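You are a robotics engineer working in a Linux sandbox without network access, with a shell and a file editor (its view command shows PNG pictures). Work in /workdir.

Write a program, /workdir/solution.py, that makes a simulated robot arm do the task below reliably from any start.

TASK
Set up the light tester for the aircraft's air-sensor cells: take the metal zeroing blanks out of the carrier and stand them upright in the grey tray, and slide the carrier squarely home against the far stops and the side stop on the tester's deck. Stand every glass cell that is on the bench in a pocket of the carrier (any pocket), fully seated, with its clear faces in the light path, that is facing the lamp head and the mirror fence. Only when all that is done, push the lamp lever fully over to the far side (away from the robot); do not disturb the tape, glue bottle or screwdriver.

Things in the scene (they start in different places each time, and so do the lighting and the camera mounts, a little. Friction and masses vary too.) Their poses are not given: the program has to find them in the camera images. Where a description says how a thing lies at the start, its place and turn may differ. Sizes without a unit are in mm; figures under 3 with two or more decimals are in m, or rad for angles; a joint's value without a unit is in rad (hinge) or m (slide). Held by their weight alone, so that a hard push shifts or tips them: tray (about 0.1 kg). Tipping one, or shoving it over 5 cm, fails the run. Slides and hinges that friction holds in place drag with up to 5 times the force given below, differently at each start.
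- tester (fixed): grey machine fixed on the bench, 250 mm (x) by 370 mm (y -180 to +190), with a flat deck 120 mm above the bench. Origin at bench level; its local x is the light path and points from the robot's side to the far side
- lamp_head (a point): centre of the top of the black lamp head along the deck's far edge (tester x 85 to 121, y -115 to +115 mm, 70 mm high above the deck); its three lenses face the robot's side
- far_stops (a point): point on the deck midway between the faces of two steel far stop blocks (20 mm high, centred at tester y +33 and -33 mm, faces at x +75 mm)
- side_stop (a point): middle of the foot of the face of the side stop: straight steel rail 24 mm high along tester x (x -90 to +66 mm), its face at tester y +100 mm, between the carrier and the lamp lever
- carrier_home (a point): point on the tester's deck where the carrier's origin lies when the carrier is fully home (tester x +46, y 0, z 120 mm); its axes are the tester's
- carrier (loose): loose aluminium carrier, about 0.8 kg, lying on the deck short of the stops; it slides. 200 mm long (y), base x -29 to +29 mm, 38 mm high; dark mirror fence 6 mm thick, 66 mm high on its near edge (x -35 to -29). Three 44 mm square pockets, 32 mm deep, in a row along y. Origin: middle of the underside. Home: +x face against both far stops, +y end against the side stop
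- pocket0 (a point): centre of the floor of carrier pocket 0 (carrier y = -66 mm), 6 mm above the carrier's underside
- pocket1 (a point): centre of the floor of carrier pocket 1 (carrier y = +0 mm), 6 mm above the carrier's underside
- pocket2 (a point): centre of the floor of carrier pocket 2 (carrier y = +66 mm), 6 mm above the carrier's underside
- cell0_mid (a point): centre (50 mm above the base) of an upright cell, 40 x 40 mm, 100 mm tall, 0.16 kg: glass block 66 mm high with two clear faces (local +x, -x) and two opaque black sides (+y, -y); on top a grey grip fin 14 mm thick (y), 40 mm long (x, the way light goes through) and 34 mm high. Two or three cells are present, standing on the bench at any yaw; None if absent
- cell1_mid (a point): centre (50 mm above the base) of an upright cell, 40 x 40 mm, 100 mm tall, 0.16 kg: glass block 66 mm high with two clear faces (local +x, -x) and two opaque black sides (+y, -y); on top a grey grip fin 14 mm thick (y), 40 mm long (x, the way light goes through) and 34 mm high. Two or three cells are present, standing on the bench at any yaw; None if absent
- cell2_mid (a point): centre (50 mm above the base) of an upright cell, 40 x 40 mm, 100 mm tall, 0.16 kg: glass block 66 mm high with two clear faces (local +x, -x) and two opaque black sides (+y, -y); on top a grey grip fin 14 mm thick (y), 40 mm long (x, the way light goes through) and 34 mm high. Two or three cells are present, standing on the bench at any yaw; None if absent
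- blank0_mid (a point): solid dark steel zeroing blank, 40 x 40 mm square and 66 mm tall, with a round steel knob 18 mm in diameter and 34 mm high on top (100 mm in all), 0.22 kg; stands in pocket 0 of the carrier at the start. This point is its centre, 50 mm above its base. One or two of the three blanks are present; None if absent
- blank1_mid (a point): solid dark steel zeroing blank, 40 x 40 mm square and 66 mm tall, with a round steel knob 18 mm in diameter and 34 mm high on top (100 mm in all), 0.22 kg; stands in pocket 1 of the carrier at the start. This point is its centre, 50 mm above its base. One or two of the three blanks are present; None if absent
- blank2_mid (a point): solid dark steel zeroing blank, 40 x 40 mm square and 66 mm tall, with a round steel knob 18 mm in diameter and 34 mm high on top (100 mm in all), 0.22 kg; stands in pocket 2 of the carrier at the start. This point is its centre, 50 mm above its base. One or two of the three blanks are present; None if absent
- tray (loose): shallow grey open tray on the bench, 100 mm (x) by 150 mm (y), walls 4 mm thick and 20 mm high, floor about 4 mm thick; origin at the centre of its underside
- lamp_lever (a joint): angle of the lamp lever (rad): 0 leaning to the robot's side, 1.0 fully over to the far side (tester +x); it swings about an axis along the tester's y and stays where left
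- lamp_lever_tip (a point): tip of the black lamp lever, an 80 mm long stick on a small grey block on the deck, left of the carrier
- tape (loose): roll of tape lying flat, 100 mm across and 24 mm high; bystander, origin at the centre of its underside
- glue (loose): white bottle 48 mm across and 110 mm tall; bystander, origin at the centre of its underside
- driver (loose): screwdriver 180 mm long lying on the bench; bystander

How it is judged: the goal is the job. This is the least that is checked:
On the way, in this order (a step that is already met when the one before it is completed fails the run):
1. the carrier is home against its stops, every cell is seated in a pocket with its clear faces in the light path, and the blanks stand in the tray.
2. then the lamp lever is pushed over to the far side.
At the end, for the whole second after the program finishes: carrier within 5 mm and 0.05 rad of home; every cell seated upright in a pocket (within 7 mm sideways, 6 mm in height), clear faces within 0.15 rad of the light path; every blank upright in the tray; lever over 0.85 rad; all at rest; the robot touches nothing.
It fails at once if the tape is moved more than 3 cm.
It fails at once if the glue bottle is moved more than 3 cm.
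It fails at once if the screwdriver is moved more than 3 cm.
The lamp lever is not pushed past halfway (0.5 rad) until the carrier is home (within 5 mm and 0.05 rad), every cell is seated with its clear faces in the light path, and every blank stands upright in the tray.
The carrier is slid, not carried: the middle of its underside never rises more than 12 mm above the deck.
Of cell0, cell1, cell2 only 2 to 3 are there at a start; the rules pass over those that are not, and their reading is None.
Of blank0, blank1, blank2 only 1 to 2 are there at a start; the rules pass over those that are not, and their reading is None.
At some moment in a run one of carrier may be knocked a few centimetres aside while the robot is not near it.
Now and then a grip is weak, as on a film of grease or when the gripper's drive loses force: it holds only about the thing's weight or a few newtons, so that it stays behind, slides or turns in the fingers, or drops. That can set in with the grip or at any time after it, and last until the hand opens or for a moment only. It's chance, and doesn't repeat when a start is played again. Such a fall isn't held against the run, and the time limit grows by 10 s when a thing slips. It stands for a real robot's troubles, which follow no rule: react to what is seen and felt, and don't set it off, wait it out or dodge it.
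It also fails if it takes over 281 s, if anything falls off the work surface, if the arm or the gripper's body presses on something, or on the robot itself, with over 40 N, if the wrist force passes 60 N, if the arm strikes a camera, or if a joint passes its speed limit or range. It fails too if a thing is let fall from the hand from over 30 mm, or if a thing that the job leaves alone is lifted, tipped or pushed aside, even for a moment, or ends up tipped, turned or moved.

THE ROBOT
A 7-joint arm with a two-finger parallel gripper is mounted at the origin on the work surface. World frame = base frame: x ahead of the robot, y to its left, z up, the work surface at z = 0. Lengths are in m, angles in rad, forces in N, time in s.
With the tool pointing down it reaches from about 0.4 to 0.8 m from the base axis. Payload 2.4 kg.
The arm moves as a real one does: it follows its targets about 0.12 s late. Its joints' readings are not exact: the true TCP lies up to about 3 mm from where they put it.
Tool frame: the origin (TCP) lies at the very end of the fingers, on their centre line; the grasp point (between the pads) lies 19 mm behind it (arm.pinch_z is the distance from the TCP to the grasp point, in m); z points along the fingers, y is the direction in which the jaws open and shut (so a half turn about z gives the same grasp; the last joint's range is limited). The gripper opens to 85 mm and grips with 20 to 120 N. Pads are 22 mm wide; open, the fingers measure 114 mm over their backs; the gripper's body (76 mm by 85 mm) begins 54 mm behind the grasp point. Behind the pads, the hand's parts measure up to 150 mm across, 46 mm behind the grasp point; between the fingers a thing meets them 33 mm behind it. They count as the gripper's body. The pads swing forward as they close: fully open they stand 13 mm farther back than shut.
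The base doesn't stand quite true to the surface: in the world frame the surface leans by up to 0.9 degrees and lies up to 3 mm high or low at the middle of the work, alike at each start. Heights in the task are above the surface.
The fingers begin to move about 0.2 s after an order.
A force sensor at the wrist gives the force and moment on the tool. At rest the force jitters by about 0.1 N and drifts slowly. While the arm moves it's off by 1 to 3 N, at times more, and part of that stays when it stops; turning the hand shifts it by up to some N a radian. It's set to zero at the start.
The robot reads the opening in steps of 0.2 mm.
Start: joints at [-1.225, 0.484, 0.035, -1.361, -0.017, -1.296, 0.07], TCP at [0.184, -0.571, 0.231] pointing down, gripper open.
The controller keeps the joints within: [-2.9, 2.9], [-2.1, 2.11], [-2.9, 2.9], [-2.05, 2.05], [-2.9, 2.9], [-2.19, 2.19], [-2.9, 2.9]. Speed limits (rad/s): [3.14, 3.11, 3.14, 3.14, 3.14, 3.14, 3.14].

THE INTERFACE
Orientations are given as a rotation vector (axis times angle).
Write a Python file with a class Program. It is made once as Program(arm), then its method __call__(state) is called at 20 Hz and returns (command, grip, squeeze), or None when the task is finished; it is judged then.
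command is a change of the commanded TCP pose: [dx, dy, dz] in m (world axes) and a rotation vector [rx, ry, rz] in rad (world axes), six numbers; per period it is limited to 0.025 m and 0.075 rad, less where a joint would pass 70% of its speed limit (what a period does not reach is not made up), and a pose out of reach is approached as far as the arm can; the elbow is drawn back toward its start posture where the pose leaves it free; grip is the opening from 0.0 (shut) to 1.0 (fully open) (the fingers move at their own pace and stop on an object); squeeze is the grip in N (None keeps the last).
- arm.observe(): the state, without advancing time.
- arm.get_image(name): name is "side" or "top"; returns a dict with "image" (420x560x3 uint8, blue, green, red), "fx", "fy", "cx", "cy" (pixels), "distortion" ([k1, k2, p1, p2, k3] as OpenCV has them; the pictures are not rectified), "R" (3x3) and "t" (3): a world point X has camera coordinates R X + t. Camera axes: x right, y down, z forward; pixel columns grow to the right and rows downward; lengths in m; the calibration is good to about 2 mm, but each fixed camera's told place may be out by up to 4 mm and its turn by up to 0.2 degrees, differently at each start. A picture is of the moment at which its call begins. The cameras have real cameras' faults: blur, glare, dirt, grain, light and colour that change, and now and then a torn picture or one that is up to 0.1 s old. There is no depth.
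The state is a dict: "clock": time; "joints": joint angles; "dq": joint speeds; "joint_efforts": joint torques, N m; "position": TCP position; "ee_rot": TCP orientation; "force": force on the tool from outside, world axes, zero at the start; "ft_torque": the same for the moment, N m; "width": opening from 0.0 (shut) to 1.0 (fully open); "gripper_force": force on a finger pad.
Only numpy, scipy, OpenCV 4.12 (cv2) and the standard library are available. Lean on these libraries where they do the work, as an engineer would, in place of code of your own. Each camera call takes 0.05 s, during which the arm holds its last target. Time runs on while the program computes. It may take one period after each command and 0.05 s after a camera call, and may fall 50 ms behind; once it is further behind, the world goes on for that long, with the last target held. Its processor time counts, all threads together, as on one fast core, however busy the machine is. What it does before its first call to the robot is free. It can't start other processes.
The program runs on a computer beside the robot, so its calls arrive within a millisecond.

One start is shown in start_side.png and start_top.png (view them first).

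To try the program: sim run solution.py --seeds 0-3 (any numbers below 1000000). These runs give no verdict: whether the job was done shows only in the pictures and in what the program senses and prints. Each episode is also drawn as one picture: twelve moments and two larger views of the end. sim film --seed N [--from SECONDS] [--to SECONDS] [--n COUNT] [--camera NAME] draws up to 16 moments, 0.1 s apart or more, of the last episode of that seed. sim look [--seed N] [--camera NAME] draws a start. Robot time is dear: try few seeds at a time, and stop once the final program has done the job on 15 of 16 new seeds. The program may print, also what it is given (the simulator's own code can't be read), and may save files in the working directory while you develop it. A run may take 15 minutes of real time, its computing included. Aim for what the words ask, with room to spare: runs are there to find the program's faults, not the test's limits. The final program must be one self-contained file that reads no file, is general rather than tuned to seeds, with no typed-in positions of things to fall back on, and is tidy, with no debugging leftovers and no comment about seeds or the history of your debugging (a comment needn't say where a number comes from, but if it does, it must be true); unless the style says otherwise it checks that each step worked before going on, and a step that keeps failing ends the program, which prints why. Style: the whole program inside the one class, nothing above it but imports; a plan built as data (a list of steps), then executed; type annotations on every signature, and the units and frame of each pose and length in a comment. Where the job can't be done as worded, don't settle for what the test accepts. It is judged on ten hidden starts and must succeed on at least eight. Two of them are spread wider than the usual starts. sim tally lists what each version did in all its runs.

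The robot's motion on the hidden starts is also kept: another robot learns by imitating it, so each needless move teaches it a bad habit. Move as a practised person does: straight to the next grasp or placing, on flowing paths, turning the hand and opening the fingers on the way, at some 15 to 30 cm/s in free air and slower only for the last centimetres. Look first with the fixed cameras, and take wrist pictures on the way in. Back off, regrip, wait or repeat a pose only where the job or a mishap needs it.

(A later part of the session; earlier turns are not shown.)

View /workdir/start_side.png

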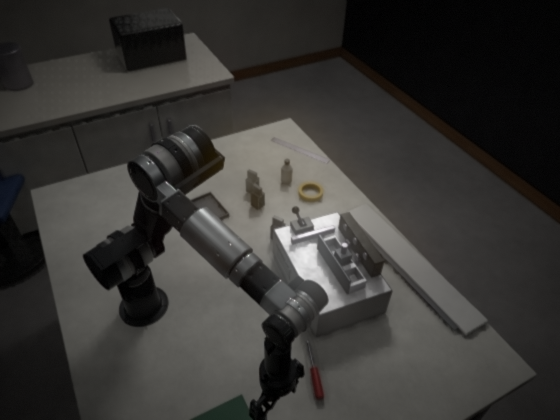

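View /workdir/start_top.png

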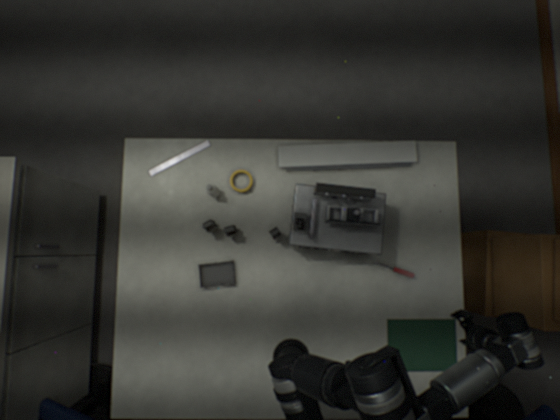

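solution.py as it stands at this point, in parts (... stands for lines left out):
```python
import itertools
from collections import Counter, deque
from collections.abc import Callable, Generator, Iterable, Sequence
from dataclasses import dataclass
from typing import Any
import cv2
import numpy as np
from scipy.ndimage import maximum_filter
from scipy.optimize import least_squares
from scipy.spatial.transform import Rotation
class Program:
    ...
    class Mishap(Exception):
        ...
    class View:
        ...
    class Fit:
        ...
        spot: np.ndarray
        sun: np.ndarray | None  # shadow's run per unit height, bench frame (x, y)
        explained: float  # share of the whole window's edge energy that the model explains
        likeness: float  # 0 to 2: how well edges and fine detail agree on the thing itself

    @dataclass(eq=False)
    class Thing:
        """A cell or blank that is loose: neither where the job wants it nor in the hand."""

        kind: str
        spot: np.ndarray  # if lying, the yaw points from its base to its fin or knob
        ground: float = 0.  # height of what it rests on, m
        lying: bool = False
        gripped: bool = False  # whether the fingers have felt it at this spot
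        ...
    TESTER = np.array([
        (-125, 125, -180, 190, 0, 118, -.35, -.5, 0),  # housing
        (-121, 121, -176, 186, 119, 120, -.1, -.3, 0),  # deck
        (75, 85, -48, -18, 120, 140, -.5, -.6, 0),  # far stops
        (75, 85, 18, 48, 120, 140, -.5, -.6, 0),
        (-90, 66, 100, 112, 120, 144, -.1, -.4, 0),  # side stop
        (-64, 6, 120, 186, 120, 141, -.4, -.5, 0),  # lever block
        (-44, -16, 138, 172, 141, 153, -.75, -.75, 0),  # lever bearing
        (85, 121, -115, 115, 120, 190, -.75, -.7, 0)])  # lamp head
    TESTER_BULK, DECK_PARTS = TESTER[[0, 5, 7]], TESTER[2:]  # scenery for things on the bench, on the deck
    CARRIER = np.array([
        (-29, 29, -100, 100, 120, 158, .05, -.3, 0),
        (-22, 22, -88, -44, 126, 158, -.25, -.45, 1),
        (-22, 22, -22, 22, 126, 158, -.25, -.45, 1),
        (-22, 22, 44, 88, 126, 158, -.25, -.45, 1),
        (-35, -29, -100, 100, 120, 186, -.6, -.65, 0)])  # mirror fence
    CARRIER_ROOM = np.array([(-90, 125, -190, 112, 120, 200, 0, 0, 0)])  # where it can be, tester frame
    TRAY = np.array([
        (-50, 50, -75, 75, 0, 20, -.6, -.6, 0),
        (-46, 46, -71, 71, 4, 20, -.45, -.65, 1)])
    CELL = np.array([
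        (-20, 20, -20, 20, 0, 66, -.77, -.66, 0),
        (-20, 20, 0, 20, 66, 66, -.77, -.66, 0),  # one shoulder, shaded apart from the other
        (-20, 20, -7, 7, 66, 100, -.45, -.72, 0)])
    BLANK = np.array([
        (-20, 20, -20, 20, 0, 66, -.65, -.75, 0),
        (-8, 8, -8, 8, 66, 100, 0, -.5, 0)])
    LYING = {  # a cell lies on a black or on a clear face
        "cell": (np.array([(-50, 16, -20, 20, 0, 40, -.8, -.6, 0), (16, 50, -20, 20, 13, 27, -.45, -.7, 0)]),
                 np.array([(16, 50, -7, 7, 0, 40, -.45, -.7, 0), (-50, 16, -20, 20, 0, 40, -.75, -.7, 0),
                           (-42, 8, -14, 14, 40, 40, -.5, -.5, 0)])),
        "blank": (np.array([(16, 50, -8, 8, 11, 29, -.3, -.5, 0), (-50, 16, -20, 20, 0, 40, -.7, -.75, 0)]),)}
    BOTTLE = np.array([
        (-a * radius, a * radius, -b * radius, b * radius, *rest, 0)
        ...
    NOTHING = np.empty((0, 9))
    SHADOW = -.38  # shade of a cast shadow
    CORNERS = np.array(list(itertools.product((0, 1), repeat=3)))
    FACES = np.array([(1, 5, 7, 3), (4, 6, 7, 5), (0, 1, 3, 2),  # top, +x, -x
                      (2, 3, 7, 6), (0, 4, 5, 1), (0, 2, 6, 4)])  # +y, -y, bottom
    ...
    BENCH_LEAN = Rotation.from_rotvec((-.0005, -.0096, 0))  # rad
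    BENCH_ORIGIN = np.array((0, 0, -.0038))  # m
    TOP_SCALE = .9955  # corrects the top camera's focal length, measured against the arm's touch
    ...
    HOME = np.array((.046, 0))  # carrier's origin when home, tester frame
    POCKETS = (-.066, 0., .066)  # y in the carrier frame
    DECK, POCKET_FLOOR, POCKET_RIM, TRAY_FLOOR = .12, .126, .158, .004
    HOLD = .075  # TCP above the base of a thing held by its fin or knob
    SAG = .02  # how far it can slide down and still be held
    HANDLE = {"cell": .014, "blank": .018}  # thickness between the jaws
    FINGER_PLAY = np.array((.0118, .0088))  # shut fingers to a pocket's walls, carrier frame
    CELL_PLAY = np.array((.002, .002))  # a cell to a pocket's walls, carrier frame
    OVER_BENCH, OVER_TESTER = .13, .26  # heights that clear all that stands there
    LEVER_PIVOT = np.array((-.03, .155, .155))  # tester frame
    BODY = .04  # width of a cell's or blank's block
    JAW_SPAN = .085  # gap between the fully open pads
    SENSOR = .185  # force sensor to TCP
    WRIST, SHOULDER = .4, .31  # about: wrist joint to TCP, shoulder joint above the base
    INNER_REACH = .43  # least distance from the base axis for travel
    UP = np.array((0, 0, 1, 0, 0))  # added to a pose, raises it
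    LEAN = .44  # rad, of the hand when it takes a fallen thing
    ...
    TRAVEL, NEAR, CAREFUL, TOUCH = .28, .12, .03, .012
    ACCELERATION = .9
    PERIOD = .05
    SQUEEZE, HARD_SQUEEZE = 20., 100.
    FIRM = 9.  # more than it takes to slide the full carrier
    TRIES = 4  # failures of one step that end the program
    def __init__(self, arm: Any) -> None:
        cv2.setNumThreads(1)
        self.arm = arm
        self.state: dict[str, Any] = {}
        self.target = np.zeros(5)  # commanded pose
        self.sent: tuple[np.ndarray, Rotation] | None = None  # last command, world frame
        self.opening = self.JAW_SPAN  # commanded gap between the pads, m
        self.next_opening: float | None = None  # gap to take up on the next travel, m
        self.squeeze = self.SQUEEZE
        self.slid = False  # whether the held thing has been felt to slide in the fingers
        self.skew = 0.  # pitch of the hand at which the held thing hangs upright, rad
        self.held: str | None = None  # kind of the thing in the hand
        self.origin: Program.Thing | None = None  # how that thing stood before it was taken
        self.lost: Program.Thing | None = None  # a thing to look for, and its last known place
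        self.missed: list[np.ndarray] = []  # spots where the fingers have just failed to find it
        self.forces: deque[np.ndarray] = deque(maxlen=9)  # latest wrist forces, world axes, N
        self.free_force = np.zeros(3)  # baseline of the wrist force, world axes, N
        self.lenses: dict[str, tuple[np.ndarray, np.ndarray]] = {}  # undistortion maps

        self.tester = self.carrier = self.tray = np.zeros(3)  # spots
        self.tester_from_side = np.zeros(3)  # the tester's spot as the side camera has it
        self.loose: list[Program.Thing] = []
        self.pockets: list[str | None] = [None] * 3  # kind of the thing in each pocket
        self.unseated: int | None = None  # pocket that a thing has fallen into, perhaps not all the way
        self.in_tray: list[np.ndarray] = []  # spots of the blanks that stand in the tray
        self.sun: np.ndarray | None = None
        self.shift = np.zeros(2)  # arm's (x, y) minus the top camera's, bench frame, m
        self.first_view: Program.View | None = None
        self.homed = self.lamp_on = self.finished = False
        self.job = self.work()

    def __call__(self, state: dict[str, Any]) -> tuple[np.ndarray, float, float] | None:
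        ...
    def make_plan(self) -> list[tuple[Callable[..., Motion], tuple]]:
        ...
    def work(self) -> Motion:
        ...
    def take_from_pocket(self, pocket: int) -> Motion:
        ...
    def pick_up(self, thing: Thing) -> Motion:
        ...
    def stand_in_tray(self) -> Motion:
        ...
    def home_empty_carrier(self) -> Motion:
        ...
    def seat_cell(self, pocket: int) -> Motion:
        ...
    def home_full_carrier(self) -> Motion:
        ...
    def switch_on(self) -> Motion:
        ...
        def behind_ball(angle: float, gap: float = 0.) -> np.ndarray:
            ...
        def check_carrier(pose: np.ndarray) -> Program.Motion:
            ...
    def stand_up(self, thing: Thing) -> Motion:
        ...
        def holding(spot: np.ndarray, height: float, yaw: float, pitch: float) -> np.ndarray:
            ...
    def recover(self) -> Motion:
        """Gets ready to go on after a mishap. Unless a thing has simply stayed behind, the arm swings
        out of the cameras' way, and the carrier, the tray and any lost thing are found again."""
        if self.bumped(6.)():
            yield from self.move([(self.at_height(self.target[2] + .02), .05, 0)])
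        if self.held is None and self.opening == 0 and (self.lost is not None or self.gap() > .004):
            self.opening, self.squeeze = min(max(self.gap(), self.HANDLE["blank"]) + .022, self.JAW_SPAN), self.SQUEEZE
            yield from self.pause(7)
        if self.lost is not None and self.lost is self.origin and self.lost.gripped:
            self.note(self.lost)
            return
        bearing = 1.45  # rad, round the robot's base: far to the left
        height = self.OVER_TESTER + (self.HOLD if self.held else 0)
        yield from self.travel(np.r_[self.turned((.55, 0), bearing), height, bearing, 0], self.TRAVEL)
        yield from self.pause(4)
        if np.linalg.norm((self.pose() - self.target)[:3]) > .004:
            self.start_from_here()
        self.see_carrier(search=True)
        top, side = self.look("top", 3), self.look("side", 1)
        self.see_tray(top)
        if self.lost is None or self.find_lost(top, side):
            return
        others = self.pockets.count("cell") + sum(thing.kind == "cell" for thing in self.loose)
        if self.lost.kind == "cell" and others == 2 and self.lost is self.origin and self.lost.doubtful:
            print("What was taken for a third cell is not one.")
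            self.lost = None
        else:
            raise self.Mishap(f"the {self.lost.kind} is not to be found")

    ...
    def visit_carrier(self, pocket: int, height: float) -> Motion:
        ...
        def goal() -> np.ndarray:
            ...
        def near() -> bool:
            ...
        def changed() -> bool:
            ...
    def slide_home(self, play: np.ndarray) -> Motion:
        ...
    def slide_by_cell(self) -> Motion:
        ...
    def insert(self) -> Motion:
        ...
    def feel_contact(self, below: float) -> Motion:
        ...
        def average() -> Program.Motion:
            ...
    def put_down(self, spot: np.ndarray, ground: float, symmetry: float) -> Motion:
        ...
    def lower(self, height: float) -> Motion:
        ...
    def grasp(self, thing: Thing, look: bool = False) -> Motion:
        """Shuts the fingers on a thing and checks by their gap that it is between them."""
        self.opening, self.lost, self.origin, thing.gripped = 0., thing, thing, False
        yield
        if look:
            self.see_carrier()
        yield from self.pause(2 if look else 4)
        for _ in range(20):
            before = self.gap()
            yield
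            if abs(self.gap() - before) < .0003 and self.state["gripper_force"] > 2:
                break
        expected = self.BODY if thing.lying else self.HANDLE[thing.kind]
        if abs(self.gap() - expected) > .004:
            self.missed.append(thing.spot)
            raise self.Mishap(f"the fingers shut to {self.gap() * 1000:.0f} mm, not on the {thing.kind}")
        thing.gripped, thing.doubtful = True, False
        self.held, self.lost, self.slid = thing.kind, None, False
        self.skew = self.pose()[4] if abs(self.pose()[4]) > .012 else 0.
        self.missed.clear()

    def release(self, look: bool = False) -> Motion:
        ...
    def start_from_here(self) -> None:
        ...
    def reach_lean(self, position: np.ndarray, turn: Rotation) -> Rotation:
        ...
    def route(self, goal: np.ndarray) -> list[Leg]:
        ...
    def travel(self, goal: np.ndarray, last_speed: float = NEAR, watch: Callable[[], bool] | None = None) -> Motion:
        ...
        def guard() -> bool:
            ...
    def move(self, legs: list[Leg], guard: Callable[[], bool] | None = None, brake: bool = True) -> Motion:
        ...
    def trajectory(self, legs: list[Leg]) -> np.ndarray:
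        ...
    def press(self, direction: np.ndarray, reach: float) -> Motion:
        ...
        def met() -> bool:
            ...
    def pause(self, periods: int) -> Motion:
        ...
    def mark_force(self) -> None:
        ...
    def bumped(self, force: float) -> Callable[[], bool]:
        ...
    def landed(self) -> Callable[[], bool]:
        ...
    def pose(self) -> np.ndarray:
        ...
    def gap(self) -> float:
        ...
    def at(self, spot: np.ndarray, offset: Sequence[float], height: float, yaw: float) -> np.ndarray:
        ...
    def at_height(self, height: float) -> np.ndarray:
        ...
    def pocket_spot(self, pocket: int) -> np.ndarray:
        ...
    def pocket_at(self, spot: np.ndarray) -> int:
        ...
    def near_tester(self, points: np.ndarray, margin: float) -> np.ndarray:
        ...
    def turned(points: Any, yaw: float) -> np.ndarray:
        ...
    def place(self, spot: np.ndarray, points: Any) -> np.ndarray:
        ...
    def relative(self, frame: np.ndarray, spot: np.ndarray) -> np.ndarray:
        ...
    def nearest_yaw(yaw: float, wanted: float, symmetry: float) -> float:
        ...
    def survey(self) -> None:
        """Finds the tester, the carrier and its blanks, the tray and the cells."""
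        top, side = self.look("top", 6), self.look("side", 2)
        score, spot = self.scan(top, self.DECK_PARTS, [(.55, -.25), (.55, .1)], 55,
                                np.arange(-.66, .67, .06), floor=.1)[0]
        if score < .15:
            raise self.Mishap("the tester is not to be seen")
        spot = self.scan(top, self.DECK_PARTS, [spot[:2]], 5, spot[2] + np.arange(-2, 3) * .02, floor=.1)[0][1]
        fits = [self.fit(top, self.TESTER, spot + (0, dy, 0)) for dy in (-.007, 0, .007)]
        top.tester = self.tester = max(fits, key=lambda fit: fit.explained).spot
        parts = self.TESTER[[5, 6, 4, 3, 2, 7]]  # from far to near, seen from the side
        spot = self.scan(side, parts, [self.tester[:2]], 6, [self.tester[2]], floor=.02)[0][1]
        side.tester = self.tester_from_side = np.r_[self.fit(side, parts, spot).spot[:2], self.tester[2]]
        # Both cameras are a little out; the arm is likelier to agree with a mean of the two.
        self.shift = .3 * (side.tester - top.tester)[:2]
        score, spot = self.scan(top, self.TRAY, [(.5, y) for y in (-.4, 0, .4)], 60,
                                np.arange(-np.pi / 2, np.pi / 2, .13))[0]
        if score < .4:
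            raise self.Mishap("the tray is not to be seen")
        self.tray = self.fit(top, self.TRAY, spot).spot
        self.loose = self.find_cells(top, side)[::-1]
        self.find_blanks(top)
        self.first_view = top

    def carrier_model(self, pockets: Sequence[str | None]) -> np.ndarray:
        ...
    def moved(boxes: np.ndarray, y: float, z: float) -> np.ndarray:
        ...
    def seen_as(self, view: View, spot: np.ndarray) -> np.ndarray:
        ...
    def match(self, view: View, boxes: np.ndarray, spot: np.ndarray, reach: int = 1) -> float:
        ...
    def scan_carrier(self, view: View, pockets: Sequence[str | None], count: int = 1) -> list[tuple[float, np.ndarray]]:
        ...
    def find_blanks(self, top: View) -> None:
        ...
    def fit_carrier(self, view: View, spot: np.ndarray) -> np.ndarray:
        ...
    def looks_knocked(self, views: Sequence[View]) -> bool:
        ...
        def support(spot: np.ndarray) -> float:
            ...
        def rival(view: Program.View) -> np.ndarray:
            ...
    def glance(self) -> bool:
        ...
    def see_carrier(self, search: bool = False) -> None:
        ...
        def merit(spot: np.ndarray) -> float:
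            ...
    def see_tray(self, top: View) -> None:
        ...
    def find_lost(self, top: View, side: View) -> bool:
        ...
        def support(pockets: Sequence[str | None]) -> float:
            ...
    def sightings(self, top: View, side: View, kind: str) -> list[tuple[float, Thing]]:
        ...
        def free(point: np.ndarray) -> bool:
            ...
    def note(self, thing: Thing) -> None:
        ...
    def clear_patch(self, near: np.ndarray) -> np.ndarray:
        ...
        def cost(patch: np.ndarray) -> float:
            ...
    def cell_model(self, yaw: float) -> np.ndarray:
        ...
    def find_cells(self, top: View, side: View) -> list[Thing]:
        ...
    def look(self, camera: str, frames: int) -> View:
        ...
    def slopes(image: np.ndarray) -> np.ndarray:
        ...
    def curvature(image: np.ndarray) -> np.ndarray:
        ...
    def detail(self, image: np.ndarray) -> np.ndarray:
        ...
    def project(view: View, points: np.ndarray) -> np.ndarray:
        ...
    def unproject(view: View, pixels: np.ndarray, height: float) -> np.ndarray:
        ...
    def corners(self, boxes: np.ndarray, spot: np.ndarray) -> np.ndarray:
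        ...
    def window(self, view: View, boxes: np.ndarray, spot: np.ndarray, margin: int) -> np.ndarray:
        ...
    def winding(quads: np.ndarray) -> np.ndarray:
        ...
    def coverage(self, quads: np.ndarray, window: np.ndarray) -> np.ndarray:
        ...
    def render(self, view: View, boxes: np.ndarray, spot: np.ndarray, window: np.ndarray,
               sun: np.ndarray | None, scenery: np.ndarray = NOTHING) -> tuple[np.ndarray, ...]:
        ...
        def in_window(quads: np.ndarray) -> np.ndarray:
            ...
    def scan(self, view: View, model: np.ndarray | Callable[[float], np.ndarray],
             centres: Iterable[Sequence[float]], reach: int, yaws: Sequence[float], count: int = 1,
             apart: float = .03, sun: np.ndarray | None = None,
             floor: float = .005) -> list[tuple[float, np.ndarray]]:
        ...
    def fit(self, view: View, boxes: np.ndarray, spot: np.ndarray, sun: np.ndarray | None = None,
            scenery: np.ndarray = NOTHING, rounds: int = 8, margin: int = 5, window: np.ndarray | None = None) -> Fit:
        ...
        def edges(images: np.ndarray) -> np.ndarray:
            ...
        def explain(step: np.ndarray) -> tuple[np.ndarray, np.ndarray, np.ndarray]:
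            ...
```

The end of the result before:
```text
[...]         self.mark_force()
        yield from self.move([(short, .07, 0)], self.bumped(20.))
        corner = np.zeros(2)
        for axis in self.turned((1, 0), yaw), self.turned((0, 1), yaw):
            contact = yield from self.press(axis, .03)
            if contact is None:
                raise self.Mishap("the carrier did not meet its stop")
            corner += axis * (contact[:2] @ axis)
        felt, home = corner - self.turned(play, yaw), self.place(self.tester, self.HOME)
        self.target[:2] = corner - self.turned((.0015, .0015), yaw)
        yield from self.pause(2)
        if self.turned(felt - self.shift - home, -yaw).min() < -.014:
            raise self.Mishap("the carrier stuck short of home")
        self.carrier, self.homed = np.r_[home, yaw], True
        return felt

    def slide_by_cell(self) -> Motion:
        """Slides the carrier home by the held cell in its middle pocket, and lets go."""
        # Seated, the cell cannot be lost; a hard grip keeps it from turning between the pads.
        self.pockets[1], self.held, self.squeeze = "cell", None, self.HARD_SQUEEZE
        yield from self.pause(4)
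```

```bash
cd /workdir && python3 - <<'E'
exec(open('ed.py').read())
rep('''        else:
            raise self.Mishap(f"the {self.lost.kind} is not to be found")''','''        else:
            self.missed.clear()
            raise self.Mishap(f"the {self.lost.kind} is not to be found")''')
rep('''        """Finds the tester, the carrier and its blanks, the tray and the cells."""''','''        """Finds the tester, the carrier and its blanks, the tray and the cells. The scans go over
        tiles (bench frame x, y in m) that cover the arm's work area."""''')
rep('''"""A cell or blank that is loose: neither where the job wants it nor in the hand."""''','''"""A cell or blank, and how it stands or lies."""''')
rep('''        self.loose: list[Program.Thing] = []
''','''        self.loose: list[Program.Thing] = []  # things neither in a pocket, in the tray nor in the hand
''')
rep('''        self.sun: np.ndarray | None = None
''','''        self.sun: np.ndarray | None = None  # shadows' run per unit height, bench frame (x, y)
''')
rep('''        self.first_view: Program.View | None = None
''','''        self.first_view: Program.View | None = None  # from the top, before anything was moved
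''')
save()
E
sed -n '470,1060p' solution.py
```

```bash
cd /workdir && sleep 1; sim run solution.py --seeds 100-103
```

```text
        self.pockets[1], self.held, self.squeeze = "cell", None, self.HARD_SQUEEZE
        yield from self.pause(4)
        yield from self.slide_home(self.CELL_PLAY)
        yield from self.release()

    def insert(self) -> Motion:
        """Lowers the held cell into the pocket below; returns whether it went in. Each landing on
        the rim narrows down where the pocket is, and the next try is at the likeliest place."""
        rim, floor, aim = self.POCKET_RIM + self.HOLD, self.POCKET_FLOOR + self.HOLD, self.target.copy()
        grid = np.stack(np.meshgrid(*[np.arange(-20, 21) * .0005] * 2, indexing="ij"), -1)  # hand frame, m
        spread = (.0025, .0012) if self.homed else (.003, .0025)
        belief = (1 + ((grid / spread) ** 2).sum(-1) / 3) ** -2.5
        offset = np.zeros(2)
        for attempt in range(9):
            legs = [(self.at_height(rim - .004), .02, 0),
                    (self.at_height(floor + .005), self.CAREFUL if self.slid else .05, 0),
                    (self.at_height(floor - .005), self.TOUCH, 0)]
            yield from self.move(legs, self.landed())
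            if self.pose()[2] < rim - .011:
                if abs(offset[1]) > .003 or abs(offset[0]) > .005:
                    self.homed = False
                if not self.homed:
                    self.carrier = self.carrier + np.r_[self.turned(offset * (.5, 1), aim[3]), 0]
                return True
            contact = yield from self.feel_contact(self.HOLD)
            if attempt == 1 and self.glance():
                raise self.Mishap("the carrier has been knocked aside")
            # The rim bears on the side of the cell that is away from the pocket.
            side = np.sign(offset - grid) * (abs(offset - grid) > .7 * self.CELL_PLAY)
            reach = side @ contact - np.where(abs(side).sum(-1) == 1, .017, 0)
            belief = belief * np.where(side.any(-1), np.exp(-.5 * (np.minimum(reach, 0) / .009) ** 2) + .04, .02)
            offset = grid.reshape(-1, 2)[np.argmax(cv2.blur(belief, (7, 7)))]
            above = np.r_[aim[:2] + self.turned(offset, aim[3]), self.target[2], aim[3:]]
            yield from self.move([(above, self.CAREFUL, 0)])
            yield
        return False

    def feel_contact(self, below: float) -> Motion:
        """Lifts off a contact `below` (m) the TCP, and returns where it was (hand frame x, y in m)."""
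        def average() -> Program.Motion:
            samples = []
            for _ in range(3):
                yield
                samples.append(np.r_[self.state["force"], self.state["ft_torque"]])
            return np.mean(samples, axis=0)

        self.target[2] -= .0007
        yield from self.pause(2)
        loaded = yield from average()
        self.target[2] += .003
        yield from self.pause(4)
        fx, fy, fz, mx, my, _ = loaded - (yield from average())
        lever = self.SENSOR + below
        from_sensor = np.array((-my - lever * fx, mx - lever * fy)) / max(fz, 1)
        return self.turned(from_sensor, -self.target[3]) + (self.SENSOR * self.target[4], 0)

    def put_down(self, spot: np.ndarray, ground: float, symmetry: float) -> Motion:
        """Carries the held thing to `spot` and stands it on the height `ground` (m). The yaw may
        differ from the spot's by steps of `symmetry` (rad)."""
        down = self.at(spot, (0, 0), ground + self.HOLD, self.nearest_yaw(spot[2], self.target[3], symmetry))
        yield from self.travel(down + (self.SAG + .005) * self.UP, self.TRAVEL)
        yield from self.lower(down[2])

    def lower(self, height: float) -> Motion:
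        """Lowers the held thing until it stands, which should be with the TCP at `height` (m)."""
        legs = [(self.at_height(height + .006), self.CAREFUL if self.slid else .045, 0),
                (self.at_height(height - .012), self.TOUCH, 0)]
        if not (yield from self.move(legs, self.landed())):
            print(f"The {self.held} was set down without the ground being felt.")

    def grasp(self, thing: Thing, look: bool = False) -> Motion:
        """Shuts the fingers on a thing and checks by their gap that it is between them."""
        self.opening, self.lost, self.origin, thing.gripped = 0., thing, thing, False
        yield
        if look:
            self.see_carrier()
        yield from self.pause(2 if look else 4)
        for _ in range(20):
            before = self.gap()
            yield
            if abs(self.gap() - before) < .0003 and self.state["gripper_force"] > 2:
                break
        expected = self.BODY if thing.lying else self.HANDLE[thing.kind]
        if abs(self.gap() - expected) > .004:
            self.missed.append(thing.spot)
            raise self.Mishap(f"the fingers shut to {self.gap() * 1000:.0f} mm, not on the {thing.kind}")
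        thing.gripped, thing.doubtful = True, False
        self.held, self.lost, self.slid = thing.kind, None, False
        self.skew = self.pose()[4] if abs(self.pose()[4]) > .012 else 0.
        self.missed.clear()

    def release(self, look: bool = False) -> Motion:
        """Opens the fingers just clear of the thing they hold."""
        clear = self.gap() + .008
        self.opening, self.squeeze, self.held = clear + .014, self.SQUEEZE, None
        yield
        if look:
            self.see_carrier()
        for _ in range(20):
            if self.gap() > clear:
                return
            yield
        raise self.Mishap("the fingers do not open")

    # ------------------------------------------------------------------ motion

    def start_from_here(self) -> None:
        """Takes the measured pose of the resting arm as the commanded one."""
        self.sent = self.state["position"], Rotation.from_rotvec(self.state["ee_rot"])
        self.target = self.pose()

    def reach_lean(self, position: np.ndarray, turn: Rotation) -> Rotation:
        """The slight lean of the hand that keeps the elbow within its range at a TCP position (m) and
        orientation, both in the world frame. It is none except at the edges of the arm's reach."""
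        x, y, z = position - turn.apply((0, 0, self.WRIST)) - (0, 0, self.SHOULDER)
        radius, stretch = np.hypot(x, y), np.linalg.norm((x, y, z))
        allowed = np.clip(stretch, .466, np.interp(position[2], (.24, .3), (.88, .845)))
        return Rotation.from_rotvec(np.array((-y, x, 0)) * (allowed - stretch) * stretch / (radius ** 2 * self.WRIST))

    def route(self, goal: np.ndarray) -> list[Leg]:
        """Legs from the commanded pose, clear over whatever stands between, to above `goal`."""
        hang = self.HOLD if self.held else 0.
        low, high = self.OVER_BENCH + hang, self.OVER_TESTER + hang
        line = np.linspace(self.target, goal, 60)
        heights = {0: max(low, self.target[2]), 59: max(low, goal[2])}
        over = np.flatnonzero(self.near_tester(line[:, :2], .06))
        if len(over):
            heights.update({i: max(high, heights.get(i, 0)) for i in over[[0, -1]]})
        # Bow out round the robot's base where the straight line would pass too close to it.
        radius = np.linalg.norm(line[:, :2], axis=1)
        inner = int(np.argmin(radius))
        if radius[inner] < min(self.INNER_REACH, radius[0] - .01, radius[-1] - .01):
            line[inner, :2] *= self.INNER_REACH / radius[inner]
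            heights[inner] = high
        legs = []
        for index, height in sorted(heights.items()):
            line[index, 2] = height
            legs.append((line[index], self.TRAVEL, .03 if height >= high and index in (0, 59) else .045))
        return legs

    def travel(self, goal: np.ndarray, last_speed: float = NEAR, watch: Callable[[], bool] | None = None) -> Motion:
        """Goes up, over and down to `goal`, setting the fingers on the way and slowing to
        `last_speed` at the end. Returns True if `watch` cut it short."""
        legs = self.route(goal)
        if legs[-1][0][2] > goal[2] + .05:
            legs.append((goal + .025 * self.UP, self.TRAVEL, 0))
        legs.append((goal, last_speed, 0))
        clear = min(self.target[2] + .035, legs[0][0][2] - .01)
        self.mark_force()
        bumped = self.bumped(20.)

        def guard() -> bool:
            if self.next_opening is not None and self.target[2] > clear:
                self.opening, self.next_opening = self.next_opening, None
            if bumped():
                self.target[:3] = self.pose()[:3]
                raise self.Mishap("the hand ran into something")
            return watch is not None and watch()

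        return (yield from self.move(legs, guard, brake=False))

    def move(self, legs: list[Leg], guard: Callable[[], bool] | None = None, brake: bool = True) -> Motion:
        """Follows the legs in one flowing motion; returns True if `guard` stopped it.
        With `brake`, the arm is then held where it is, not where it was last sent."""
        for pose in self.trajectory(legs):
            if self.held and self.gap() < .007:
                x, y, z, yaw, _ = self.pose()
                spot = np.array((x, y, yaw)) - (*self.shift, 0)
                stayed = z < self.origin.ground + self.HOLD + .065 and np.hypot(*(spot - self.origin.spot)[:2]) < .012
                self.lost = self.origin if stayed and not self.origin.lying else self.Thing(self.held, spot)
                self.held = None
                raise self.Mishap(f"the {self.lost.kind} slipped out of the fingers")
            self.slid |= self.held is not None and self.state["gripper_force"] < .8 * self.SQUEEZE
            if guard is not None and guard():
                if brake:
                    self.target[:3] = self.pose()[:3]
                return True
            self.target = pose
            yield
        return False

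    def trajectory(self, legs: list[Leg]) -> np.ndarray:
        """One pose per period along the legs, with round corners and bounded acceleration."""
        scale = np.array((1, 1, 1, .22, .3))  # m per unit: makes turning count as distance
        knots, kept = [self.target * scale], []
        for pose, speed, radius in legs:
            if np.linalg.norm(pose * scale - knots[-1]) > 2e-4:
                knots.append(pose * scale)
                kept.append((speed, radius))
        if not kept:
            return np.empty((0, 5))
        spans = np.diff(knots, axis=0)
        lengths = np.linalg.norm(spans, axis=1)
        path, limits = [knots[0][None]], [np.zeros(1)]
        for i, (speed, radius) in enumerate(kept):
            last = i == len(kept) - 1
            cut = 0. if last else min(radius, lengths[i] / 2, lengths[i + 1] / 2)
            corner = knots[i + 1]
            entry = corner - spans[i] / lengths[i] * cut
            distance = np.linalg.norm(entry - path[-1][-1])
            pieces = [np.linspace(path[-1][-1], entry, int(distance / .001) + 3)[1:]] if distance > 1e-6 else []
            if cut:
                u = np.linspace(0, 1, int(cut / .0005) + 3)[1:, None]
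                leave = corner + spans[i + 1] / lengths[i + 1] * cut
                pieces.append((1 - u) ** 2 * entry + 2 * u * (1 - u) * corner + u ** 2 * leave)
            path += pieces
            limits += [np.full(len(piece), speed) for piece in pieces]
        points, limit = np.concatenate(path), np.concatenate(limits)
        steps = np.diff(points, axis=0)
        ds = np.linalg.norm(steps, axis=1)
        bend = np.linalg.norm(np.diff(steps / ds[:, None], axis=0), axis=1) / ds[1:]
        square = limit ** 2
        square[1:-1] = np.minimum(np.minimum(square[1:-1], square[2:]), self.ACCELERATION / (bend + 1e-6))
        square[-1] = 0
        ramp = 2 * self.ACCELERATION * np.r_[0, np.cumsum(ds)]
        square = np.minimum.accumulate(square - ramp) + ramp
        square = np.minimum.accumulate((square + ramp)[::-1])[::-1] - ramp
        speeds = np.sqrt(np.maximum(square, 1e-8))
        times = np.r_[0, np.cumsum(2 * ds / (speeds[1:] + speeds[:-1]))]
        ticks = np.linspace(0, times[-1], int(np.ceil(times[-1] / self.PERIOD)) + 1)[1:]
        return np.column_stack([np.interp(ticks, times, column) for column in points.T]) / scale

    def press(self, direction: np.ndarray, reach: float) -> Motion:
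        """Creeps along `direction` (bench x, y) until it is firmly resisted. Returns the pose at
        the contact, or None if there was none within `reach` (m)."""
        def met() -> bool:
            return bool((self.free_force - self.state["force"])[:2] @ direction > self.FIRM)

        goal = self.target + np.r_[direction * reach, 0, 0, 0]
        if not (yield from self.move([(goal, .02, 0)], met)):
            return None
        contact = self.target.copy()
        self.target[:2] -= direction * .0005
        yield from self.pause(2)
        return contact

    def pause(self, periods: int) -> Motion:
        """Holds the commanded pose."""
        for _ in range(periods):
            yield

    def mark_force(self) -> None:
        """Takes the latest wrist forces as the baseline for feeling contacts."""
        self.free_force = np.median(self.forces, axis=0)

    def bumped(self, force: float) -> Callable[[], bool]:
        """A test for the wrist force being `force` (N) off the baseline."""
        return lambda: bool(np.linalg.norm(self.state["force"] - self.free_force) > force)

    def landed(self) -> Callable[[], bool]:
        """A test for something bearing the hand up, from now on."""
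        limit = np.percentile(self.forces, 35, axis=0)[2] + 4.
        return lambda: bool(self.state["force"][2] > limit)

    # ------------------------------------------------------------------ senses and geometry

    def pose(self) -> np.ndarray:
        """The measured pose."""
        level = self.BENCH_LEAN.inv()
        yaw, pitch, _ = (level * Rotation.from_rotvec(self.state["ee_rot"])).as_euler("ZYX")
        yaw = self.nearest_yaw(yaw, self.target[3], 2 * np.pi)
        return np.r_[level.apply(self.state["position"] - self.BENCH_ORIGIN), yaw, pitch]

    def gap(self) -> float:
        """Measured gap between the pads, m."""
        return self.state["width"] * self.JAW_SPAN

    def at(self, spot: np.ndarray, offset: Sequence[float], height: float, yaw: float) -> np.ndarray:
        """The pose at `offset` (x, y in m, frame of `spot`) and `height` (m)."""
        return np.r_[self.place(spot, offset) + self.shift, height, yaw, 0]

    def at_height(self, height: float) -> np.ndarray:
        """The commanded pose, moved straight up or down to `height` (m)."""
        return np.r_[self.target[:2], height, self.target[3:]]

    def pocket_spot(self, pocket: int) -> np.ndarray:
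        """The spot of a pocket's centre."""
        return np.r_[self.place(self.carrier, (0, self.POCKETS[pocket])), self.carrier[2]]

    def pocket_at(self, spot: np.ndarray) -> int:
        """The pocket nearest to a spot."""
        return int(np.argmin(abs(self.relative(self.carrier, spot)[1] - self.POCKETS)))

    def near_tester(self, points: np.ndarray, margin: float) -> np.ndarray:
< truncated lines 285-353 >
...(self, view: View, spot: np.ndarray) -> np.ndarray:
        """A spot as the camera of `view` has it."""
        return spot + view.tester - self.tester

    def match(self, view: View, boxes: np.ndarray, spot: np.ndarray, reach: int = 1) -> float:
        """How well a view shows a model at `spot`, give or take `reach` pixels."""
        return self.scan(view, boxes, [self.seen_as(view, spot)[:2]], reach, [spot[2]])[0][0]

    def scan_carrier(self, view: View, pockets: Sequence[str | None], count: int = 1) -> list[tuple[float, np.ndarray]]:
        """The best `count` (correlation, spot) of the carrier on the deck."""
        found = self.scan(view, self.carrier_model(pockets), [self.place(view.tester, (.005, -.03))], 20,
                          self.tester[2] + np.arange(-6, 7) * .07, count, apart=.006)
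        return [(score, spot - view.tester + self.tester) for score, spot in found]

    def find_blanks(self, top: View) -> None:
        """Finds the carrier and tells which of its pockets hold blanks."""
        options = [p for p in itertools.product((None, "blank"), repeat=3) if 1 <= p.count("blank") <= 2]
        found = [self.scan_carrier(top, pockets)[0] for pockets in options]
        best = int(np.argmax([score for score, _ in found]))
        spot = self.fit(top, self.carrier_model(options[best]), found[best][1]).spot
        # A blank's knob is bright against its shoulders.
        ring = [(x, y, .192) for x in (-.015, 0, .015) for y in (-.015, 0, .015) if x or y]
        points = np.array([(0, 0, .226)] + ring) + np.array([(0, y, 0) for y in self.POCKETS])[:, None]
        pixels = self.project(top, self.place(spot, points)).astype(np.float32)
        grey = np.log(cv2.remap(top.grey, pixels, None, cv2.INTER_LINEAR) + 1)
        knob = grey[:, 0] - np.median(grey[:, 1:], axis=1)
        votes = [score + .15 * (knob - .45 * knob.max()) @ np.equal(pockets, "blank")
                 for (score, _), pockets in zip(found, options)]
        self.pockets = list(options[int(np.argmax(votes))])
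        self.carrier = self.fit_carrier(top, spot)

    def fit_carrier(self, view: View, spot: np.ndarray) -> np.ndarray:
        """Refines the carrier's spot in a view."""
        fit = self.fit(view, self.carrier_model(self.pockets), self.seen_as(view, spot), self.sun,
                       self.DECK_PARTS, margin=4)
        return fit.spot - view.tester + self.tester

    def looks_knocked(self, views: Sequence[View]) -> bool:
        """Whether the views show the carrier plainly elsewhere than it should be."""
        def support(spot: np.ndarray) -> float:
            return sum(self.match(view, model, spot) for view in views) / len(views)

        def rival(view: Program.View) -> np.ndarray:
            if here < .3:
                return self.scan_carrier(view, self.pockets)[0][1]
            # Knocked along its length, the carrier still matches fairly well where it was.
            spot = self.seen_as(view, self.carrier)
            return self.carrier + self.scan(view, model, [spot[:2]], 10, [spot[2]])[0][1] - spot

        model = self.carrier_model(self.pockets)
        here = support(self.carrier)
        return any(np.hypot(*(spot - self.carrier)[:2]) > .011 and support(spot) > max(1.1 * here, .2)
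                   for spot in map(rival, views))

    def glance(self) -> bool:
        """One picture, from the camera the arm does not block; True if the carrier looks knocked."""
        blocks_side = self.relative(self.carrier, self.pose()[:3])[1] < -.1
        return self.looks_knocked([self.look("top" if blocks_side else "side", 1)])

    def see_carrier(self, search: bool = False) -> None:
        """Follows the carrier, searching the whole deck if told to or if it looks knocked.
        Where it was felt counts for more than a picture that nearly agrees."""
        top, side = self.look("top", 1), self.look("side", 1)
        model, deck = self.carrier_model(self.pockets), self.window(top, self.CARRIER_ROOM, self.tester, 0)

        def merit(spot: np.ndarray) -> float:
            from_top = self.fit(top, model, spot, self.sun, self.DECK_PARTS, rounds=0, window=deck)
            return from_top.explained + self.match(side, model, spot, 2) / 2

        if search or self.looks_knocked([top, side]):
            starts = [(top, self.carrier)] + [(view, spot) for view, count in ((top, 5), (side, 1))
                                              for _, spot in self.scan_carrier(view, self.pockets, count)]
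            best = max((self.fit_carrier(*start) for start in starts), key=merit)
        elif self.homed or "cell" in self.pockets:
            return
        else:
            best = self.fit_carrier(top, self.carrier)
        if not self.homed or (abs(self.relative(self.carrier, best)) > (.011, .007, .07)).any():
            self.carrier, self.homed = best, False

    def see_tray(self, top: View) -> None:
        """Follows the tray, and the blanks in it, in case a falling thing has shoved it."""
        score, spot = self.scan(top, self.TRAY, [self.tray[:2]], 12, self.tray[2] + np.arange(-10, 11) * .1)[0]
        if score > 1.15 * self.match(top, self.TRAY, self.tray):
            spot = self.fit(top, self.TRAY, spot).spot
            self.in_tray = [self.place(spot, self.relative(self.tray, blank)) for blank in self.in_tray]
            self.tray = spot

    def find_lost(self, top: View, side: View) -> bool:
        """Looks for the lost thing on the bench, on the deck and in the pockets, and notes it."""
        kind = self.lost.kind
        options = self.sightings(top, side, kind)

        def support(pockets: Sequence[str | None]) -> float:
            return sum(self.match(view, self.carrier_model(pockets), self.carrier) for view in (top, side))

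        for i in (i for i in range(3) if self.pockets[i] is None):
            gain = support(self.pockets[:i] + [kind] + self.pockets[i + 1:]) - support(self.pockets)
            beneath = np.hypot(*(self.pocket_spot(i) - self.lost.spot)[:2]) < .025
            options.append((1.6 + 4 * gain + .3 * beneath, self.Thing(kind, self.pocket_spot(i), self.POCKET_FLOOR)))
        options = [(score, thing) for score, thing in options if score > 1.5 and not any(
            np.hypot(*(thing.spot - spot)[:2]) < .008 and abs(np.sin(thing.spot[2] - spot[2])) < .4
            for spot in self.missed)]
        if not options:
            return False
        thing = max(options, key=lambda option: option[0])[1]
        self.note(thing)
        if thing.ground == self.POCKET_FLOOR:
            self.unseated = self.pocket_at(thing.spot)
        return True

    def sightings(self, top: View, side: View, kind: str) -> list[tuple[float, Thing]]:
        """Rates a thing standing or lying where it was last known and wherever the top view has
        grown darker since the start, leaving out what is accounted for."""
        change = np.log((self.first_view.grey + 10) / (top.grey + 10))
        darker = cv2.GaussianBlur(change, (0, 0), 2) - cv2.GaussianBlur(change, (0, 0), 14)
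        known = [thing.spot for thing in self.loose] + self.in_tray

        def free(point: np.ndarray) -> bool:
            on_carrier = (abs(self.relative(self.carrier, np.r_[point, 0])[:2]) < (.048, .115)).all()
            return (.25 < np.hypot(*point) < .85 and abs(np.arctan2(point[1], point[0])) < 1.3
                    and not on_carrier and all(np.hypot(*(point - spot[:2])) > .038 for spot in known))

        peaks = np.argwhere((darker == maximum_filter(darker, 11)) & (darker > .06))
        pixels = peaks[np.argsort(-darker[tuple(peaks.T)]), ::-1]
        upright = self.CELL if kind == "cell" else self.BLANK
        rated = []
        for ground, scenery in (0., self.TESTER_BULK), (self.DECK, self.DECK_PARTS):
            sites = [self.lost.spot[:2], self.origin.spot[:2], *self.unproject(top, pixels, ground + .03)]
            sites = [site for site in sites if free(site) and self.near_tester(site, 0) == (ground > 0)]
            for site, boxes in itertools.product(sites[:8], (upright, *self.LYING[kind])):
                lying, model = boxes is not upright, self.moved(boxes, 0, ground)
                (score, spot), = self.scan(top, model, [site], 7, np.arange(24) * np.pi / 12, sun=self.sun)
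                if score < .3 or not free(spot[:2]):
                    continue
                # The fin's direction is the least sure thing about a standing cell.
                for turn in (0, np.pi / 2) if boxes is self.CELL else (0,):
                    fit = self.fit(top, model, spot + (0, 0, turn), self.sun, scenery)
                    column, row = self.project(top, np.r_[fit.spot[:2], ground + .03]).round().astype(int)
                    was_here = not lying and np.hypot(*(fit.spot - self.origin.spot)[:2]) < .025
                    novelty = 0. if was_here else np.clip(3 * (darker[row, column] - .15), -.5, .1)
                    score = self.match(top, model, fit.spot) + (fit.likeness + self.match(side, model, fit.spot, 2)) / 2
                    rated.append((score + novelty, self.Thing(kind, fit.spot, ground, lying)))
        return rated

    def note(self, thing: Thing) -> None:
        """Enters a thing that has been found where it belongs in the program's picture of the scene."""
        if (abs(self.relative(self.tray, thing.spot)[:2]) < (.04, .065)).all():
            thing.ground = self.TRAY_FLOOR
        if thing.ground == self.POCKET_FLOOR:
            self.pockets[self.pocket_at(thing.spot)] = thing.kind
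        elif thing.ground == self.TRAY_FLOOR and thing.kind == "blank" and not thing.lying:
            self.in_tray.append(thing.spot)
        else:
            self.loose.insert(0, thing)
        self.lost = None

    def clear_patch(self, near: np.ndarray) -> np.ndarray:
        """A bare spot of bench within easy reach, not far from the spot `near`. Its yaw points along
        the circle round the robot's base, to a side with room for the leaning hand and wrist."""
        clutter = cv2.GaussianBlur((self.first_view.detail ** 2).sum(2), (0, 0), 7)
        standing = [thing.spot[:2] for thing in self.loose] + [self.tray[:2]]

        def cost(patch: np.ndarray) -> float:
            hand = self.place(patch, [(x, 0, 0) for x in (-.04, 0, .02, .1, .2, .26)])
            wrist = self.place(patch, [(x, 0) for x in (0, .2, .4, .5)])
            pixels = np.clip(self.project(self.first_view, hand), 0, np.subtract(clutter.shape[::-1], 1)).astype(int)
            crowded = any(np.linalg.norm(hand[:, :2] - other, axis=1).min() < .13 for other in standing)
            return float(clutter[pixels[:, 1], pixels[:, 0]].max() + .01 * np.hypot(*(patch - near)[:2])
                         + crowded + 2 * self.near_tester(wrist, .12).any())

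        return min((np.r_[self.turned((radius, 0), bearing), bearing + side]
                    for radius in (.5, .56, .62, .68) for bearing in np.arange(-1.2, 1.3, .1)
                    for side in (-np.pi / 2, np.pi / 2)), key=cost)

    def cell_model(self, yaw: float) -> np.ndarray:
        """The cell's boxes, with the fin's shadow on the shoulder away from the light."""
        boxes = self.CELL.copy()
        if self.sun is not None:
            boxes[:2, 6] += np.clip(.3 * self.turned(self.sun, -yaw)[1], -.16, .16) * np.array((1, -1))
        return boxes

    def find_cells(self, top: View, side: View) -> list[Thing]:
        """The two or three cells on the bench, the plainest first."""
        yaws = np.arange(12) * np.pi / 12
        tiles = [(x, y) for x in np.arange(.28, .81, .13) for y in np.arange(-.6, .66, .13)
                 if .25 < np.hypot(x, y) < .9]
        sites = []
        for _, spot in self.scan(top, self.CELL, tiles, 17, yaws, count=30, apart=.04):
            in_tray = abs(self.relative(self.tray, spot)[:2]) < (.065, .09)
            if not self.near_tester(spot[:2], .025) and not in_tray.all():
                sites.append(spot)
        if not sites:
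            raise self.Mishap("no cell is to be seen")
        suns = [self.turned((.75, 0), angle) for angle in np.arange(16) * np.pi / 8]
        sun = max(suns, key=lambda s: sum(
            self.fit(top, self.CELL, spot, s, self.TESTER_BULK, rounds=0, margin=18).explained for spot in sites[:2]))
        self.sun = self.fit(top, self.CELL, sites[0], sun, self.TESTER_BULK, margin=22).sun

        rated = []
        for site in sites[:7]:
            for match, spot in self.scan(top, self.cell_model, [site[:2]], 8, yaws, count=3,
                                         apart=.006, sun=self.sun):
                fit = self.fit(top, self.cell_model(spot[2]), spot, self.sun, self.TESTER_BULK, rounds=6, margin=3)
                rated.append((match + fit.likeness, fit.spot))
        cells: list[tuple[float, np.ndarray]] = []
        for score, spot in sorted(rated, key=lambda entry: -entry[0]):
            if all(np.hypot(*(spot - other)[:2]) > .06 for _, other in cells):
                # From the side a cell stands up, unlike a shadow, and is not shaped like the bottle.
                upright = self.scan(side, self.CELL, [spot[:2]], 2, [spot[2]])[0][0]
                bottle = self.scan(side, self.BOTTLE, [spot[:2]], 7, [0.])[0][0]
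                if upright > bottle:
                    score += np.clip(2 * (upright - .3), 0, .4)
                elif bottle > .55 and score < 2.45:
                    score -= .5
                cells.append((score, spot))
        cells.sort(key=lambda entry: -entry[0])
        if len(cells) < 2 or cells[1][0] < 1.9:
            raise self.Mishap("fewer than two cells are to be seen")
        return [self.Thing("cell", spot, doubtful=rank == 2 and score < 2.6)
                for rank, (score, spot) in enumerate(cells[:3]) if rank < 2 or score > 2.3]

    # ------------------------------------------------------------------ matching box models

    def look(self, camera: str, frames: int) -> View:
        """Takes pictures and averages them, which evens out grain and flicker."""
        shots = [self.arm.get_image(camera) for _ in range(frames)]
        shot = shots[0]
        lens = np.array(((shot["fx"], 0, shot["cx"]), (0, shot["fy"], shot["cy"]), (0, 0, 1)))
        # The darkest colour channel is the least troubled by glare and hot pixels.
        grey = np.minimum.reduce(cv2.split(sum(s["image"].astype(np.float32) for s in shots) / frames))
        if camera not in self.lenses:
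            self.lenses[camera] = cv2.initUndistortRectifyMap(
                lens, shot["distortion"], None, lens, grey.shape[::-1], cv2.CV_32FC1)
        grey = np.maximum(cv2.remap(grey, *self.lenses[camera], cv2.INTER_CUBIC), 0)
        extrinsic = np.c_[shot["R"] @ self.BENCH_LEAN.as_matrix(), shot["R"] @ self.BENCH_ORIGIN + shot["t"]]
        if camera == "top":
            extrinsic[:2] *= self.TOP_SCALE
        return self.View(grey, lens @ extrinsic, self.detail(np.log(grey + 10)),
```

```text
seed 100: ran (49.45 s, 2.65 s of it while the program computed)
  peaks (forces smoothed over 0.04 s; joint_speed as a share of its limit): {'wrist_N': 15.04, 'joint_speed': 0.34}
  printed:
    Done: blanks in the tray, cells seated, carrier home, lamp on.
seed 101: ran (63.92 s, 3.02 s of it while the program computed)
  peaks (forces smoothed over 0.04 s; joint_speed as a share of its limit): {'wrist_N': 15.9, 'joint_speed': 0.35}
  printed:
    34.8 s, seat_cell: the carrier has been knocked aside
    Done: blanks in the tray, cells seated, carrier home, lamp on.
seed 102: ran (58.73 s, 2.43 s of it while the program computed)
  peaks (forces smoothed over 0.04 s; joint_speed as a share of its limit): {'wrist_N': 18.13, 'joint_speed': 0.23}
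  printed:
    28.6 s, seat_cell: the cell slipped out of the fingers
    Done: blanks in the tray, cells seated, carrier home, lamp on.
seed 103: ran (58.06 s, 2.66 s of it while the program computed)
  peaks (forces smoothed over 0.04 s; joint_speed as a share of its limit): {'wrist_N': 18.56, 'joint_speed': 0.25}
  printed:
    Done: blanks in the tray, cells seated, carrier home, lamp on.
seed 100 drawn, picture: /workdir/pics/film_91_100.png
seed 101 drawn, picture: /workdir/pics/film_91_101.png
seed 102 drawn, picture: /workdir/pics/film_91_102.png
seed 103 drawn, picture: /workdir/pics/film_91_103.png
4 run
```

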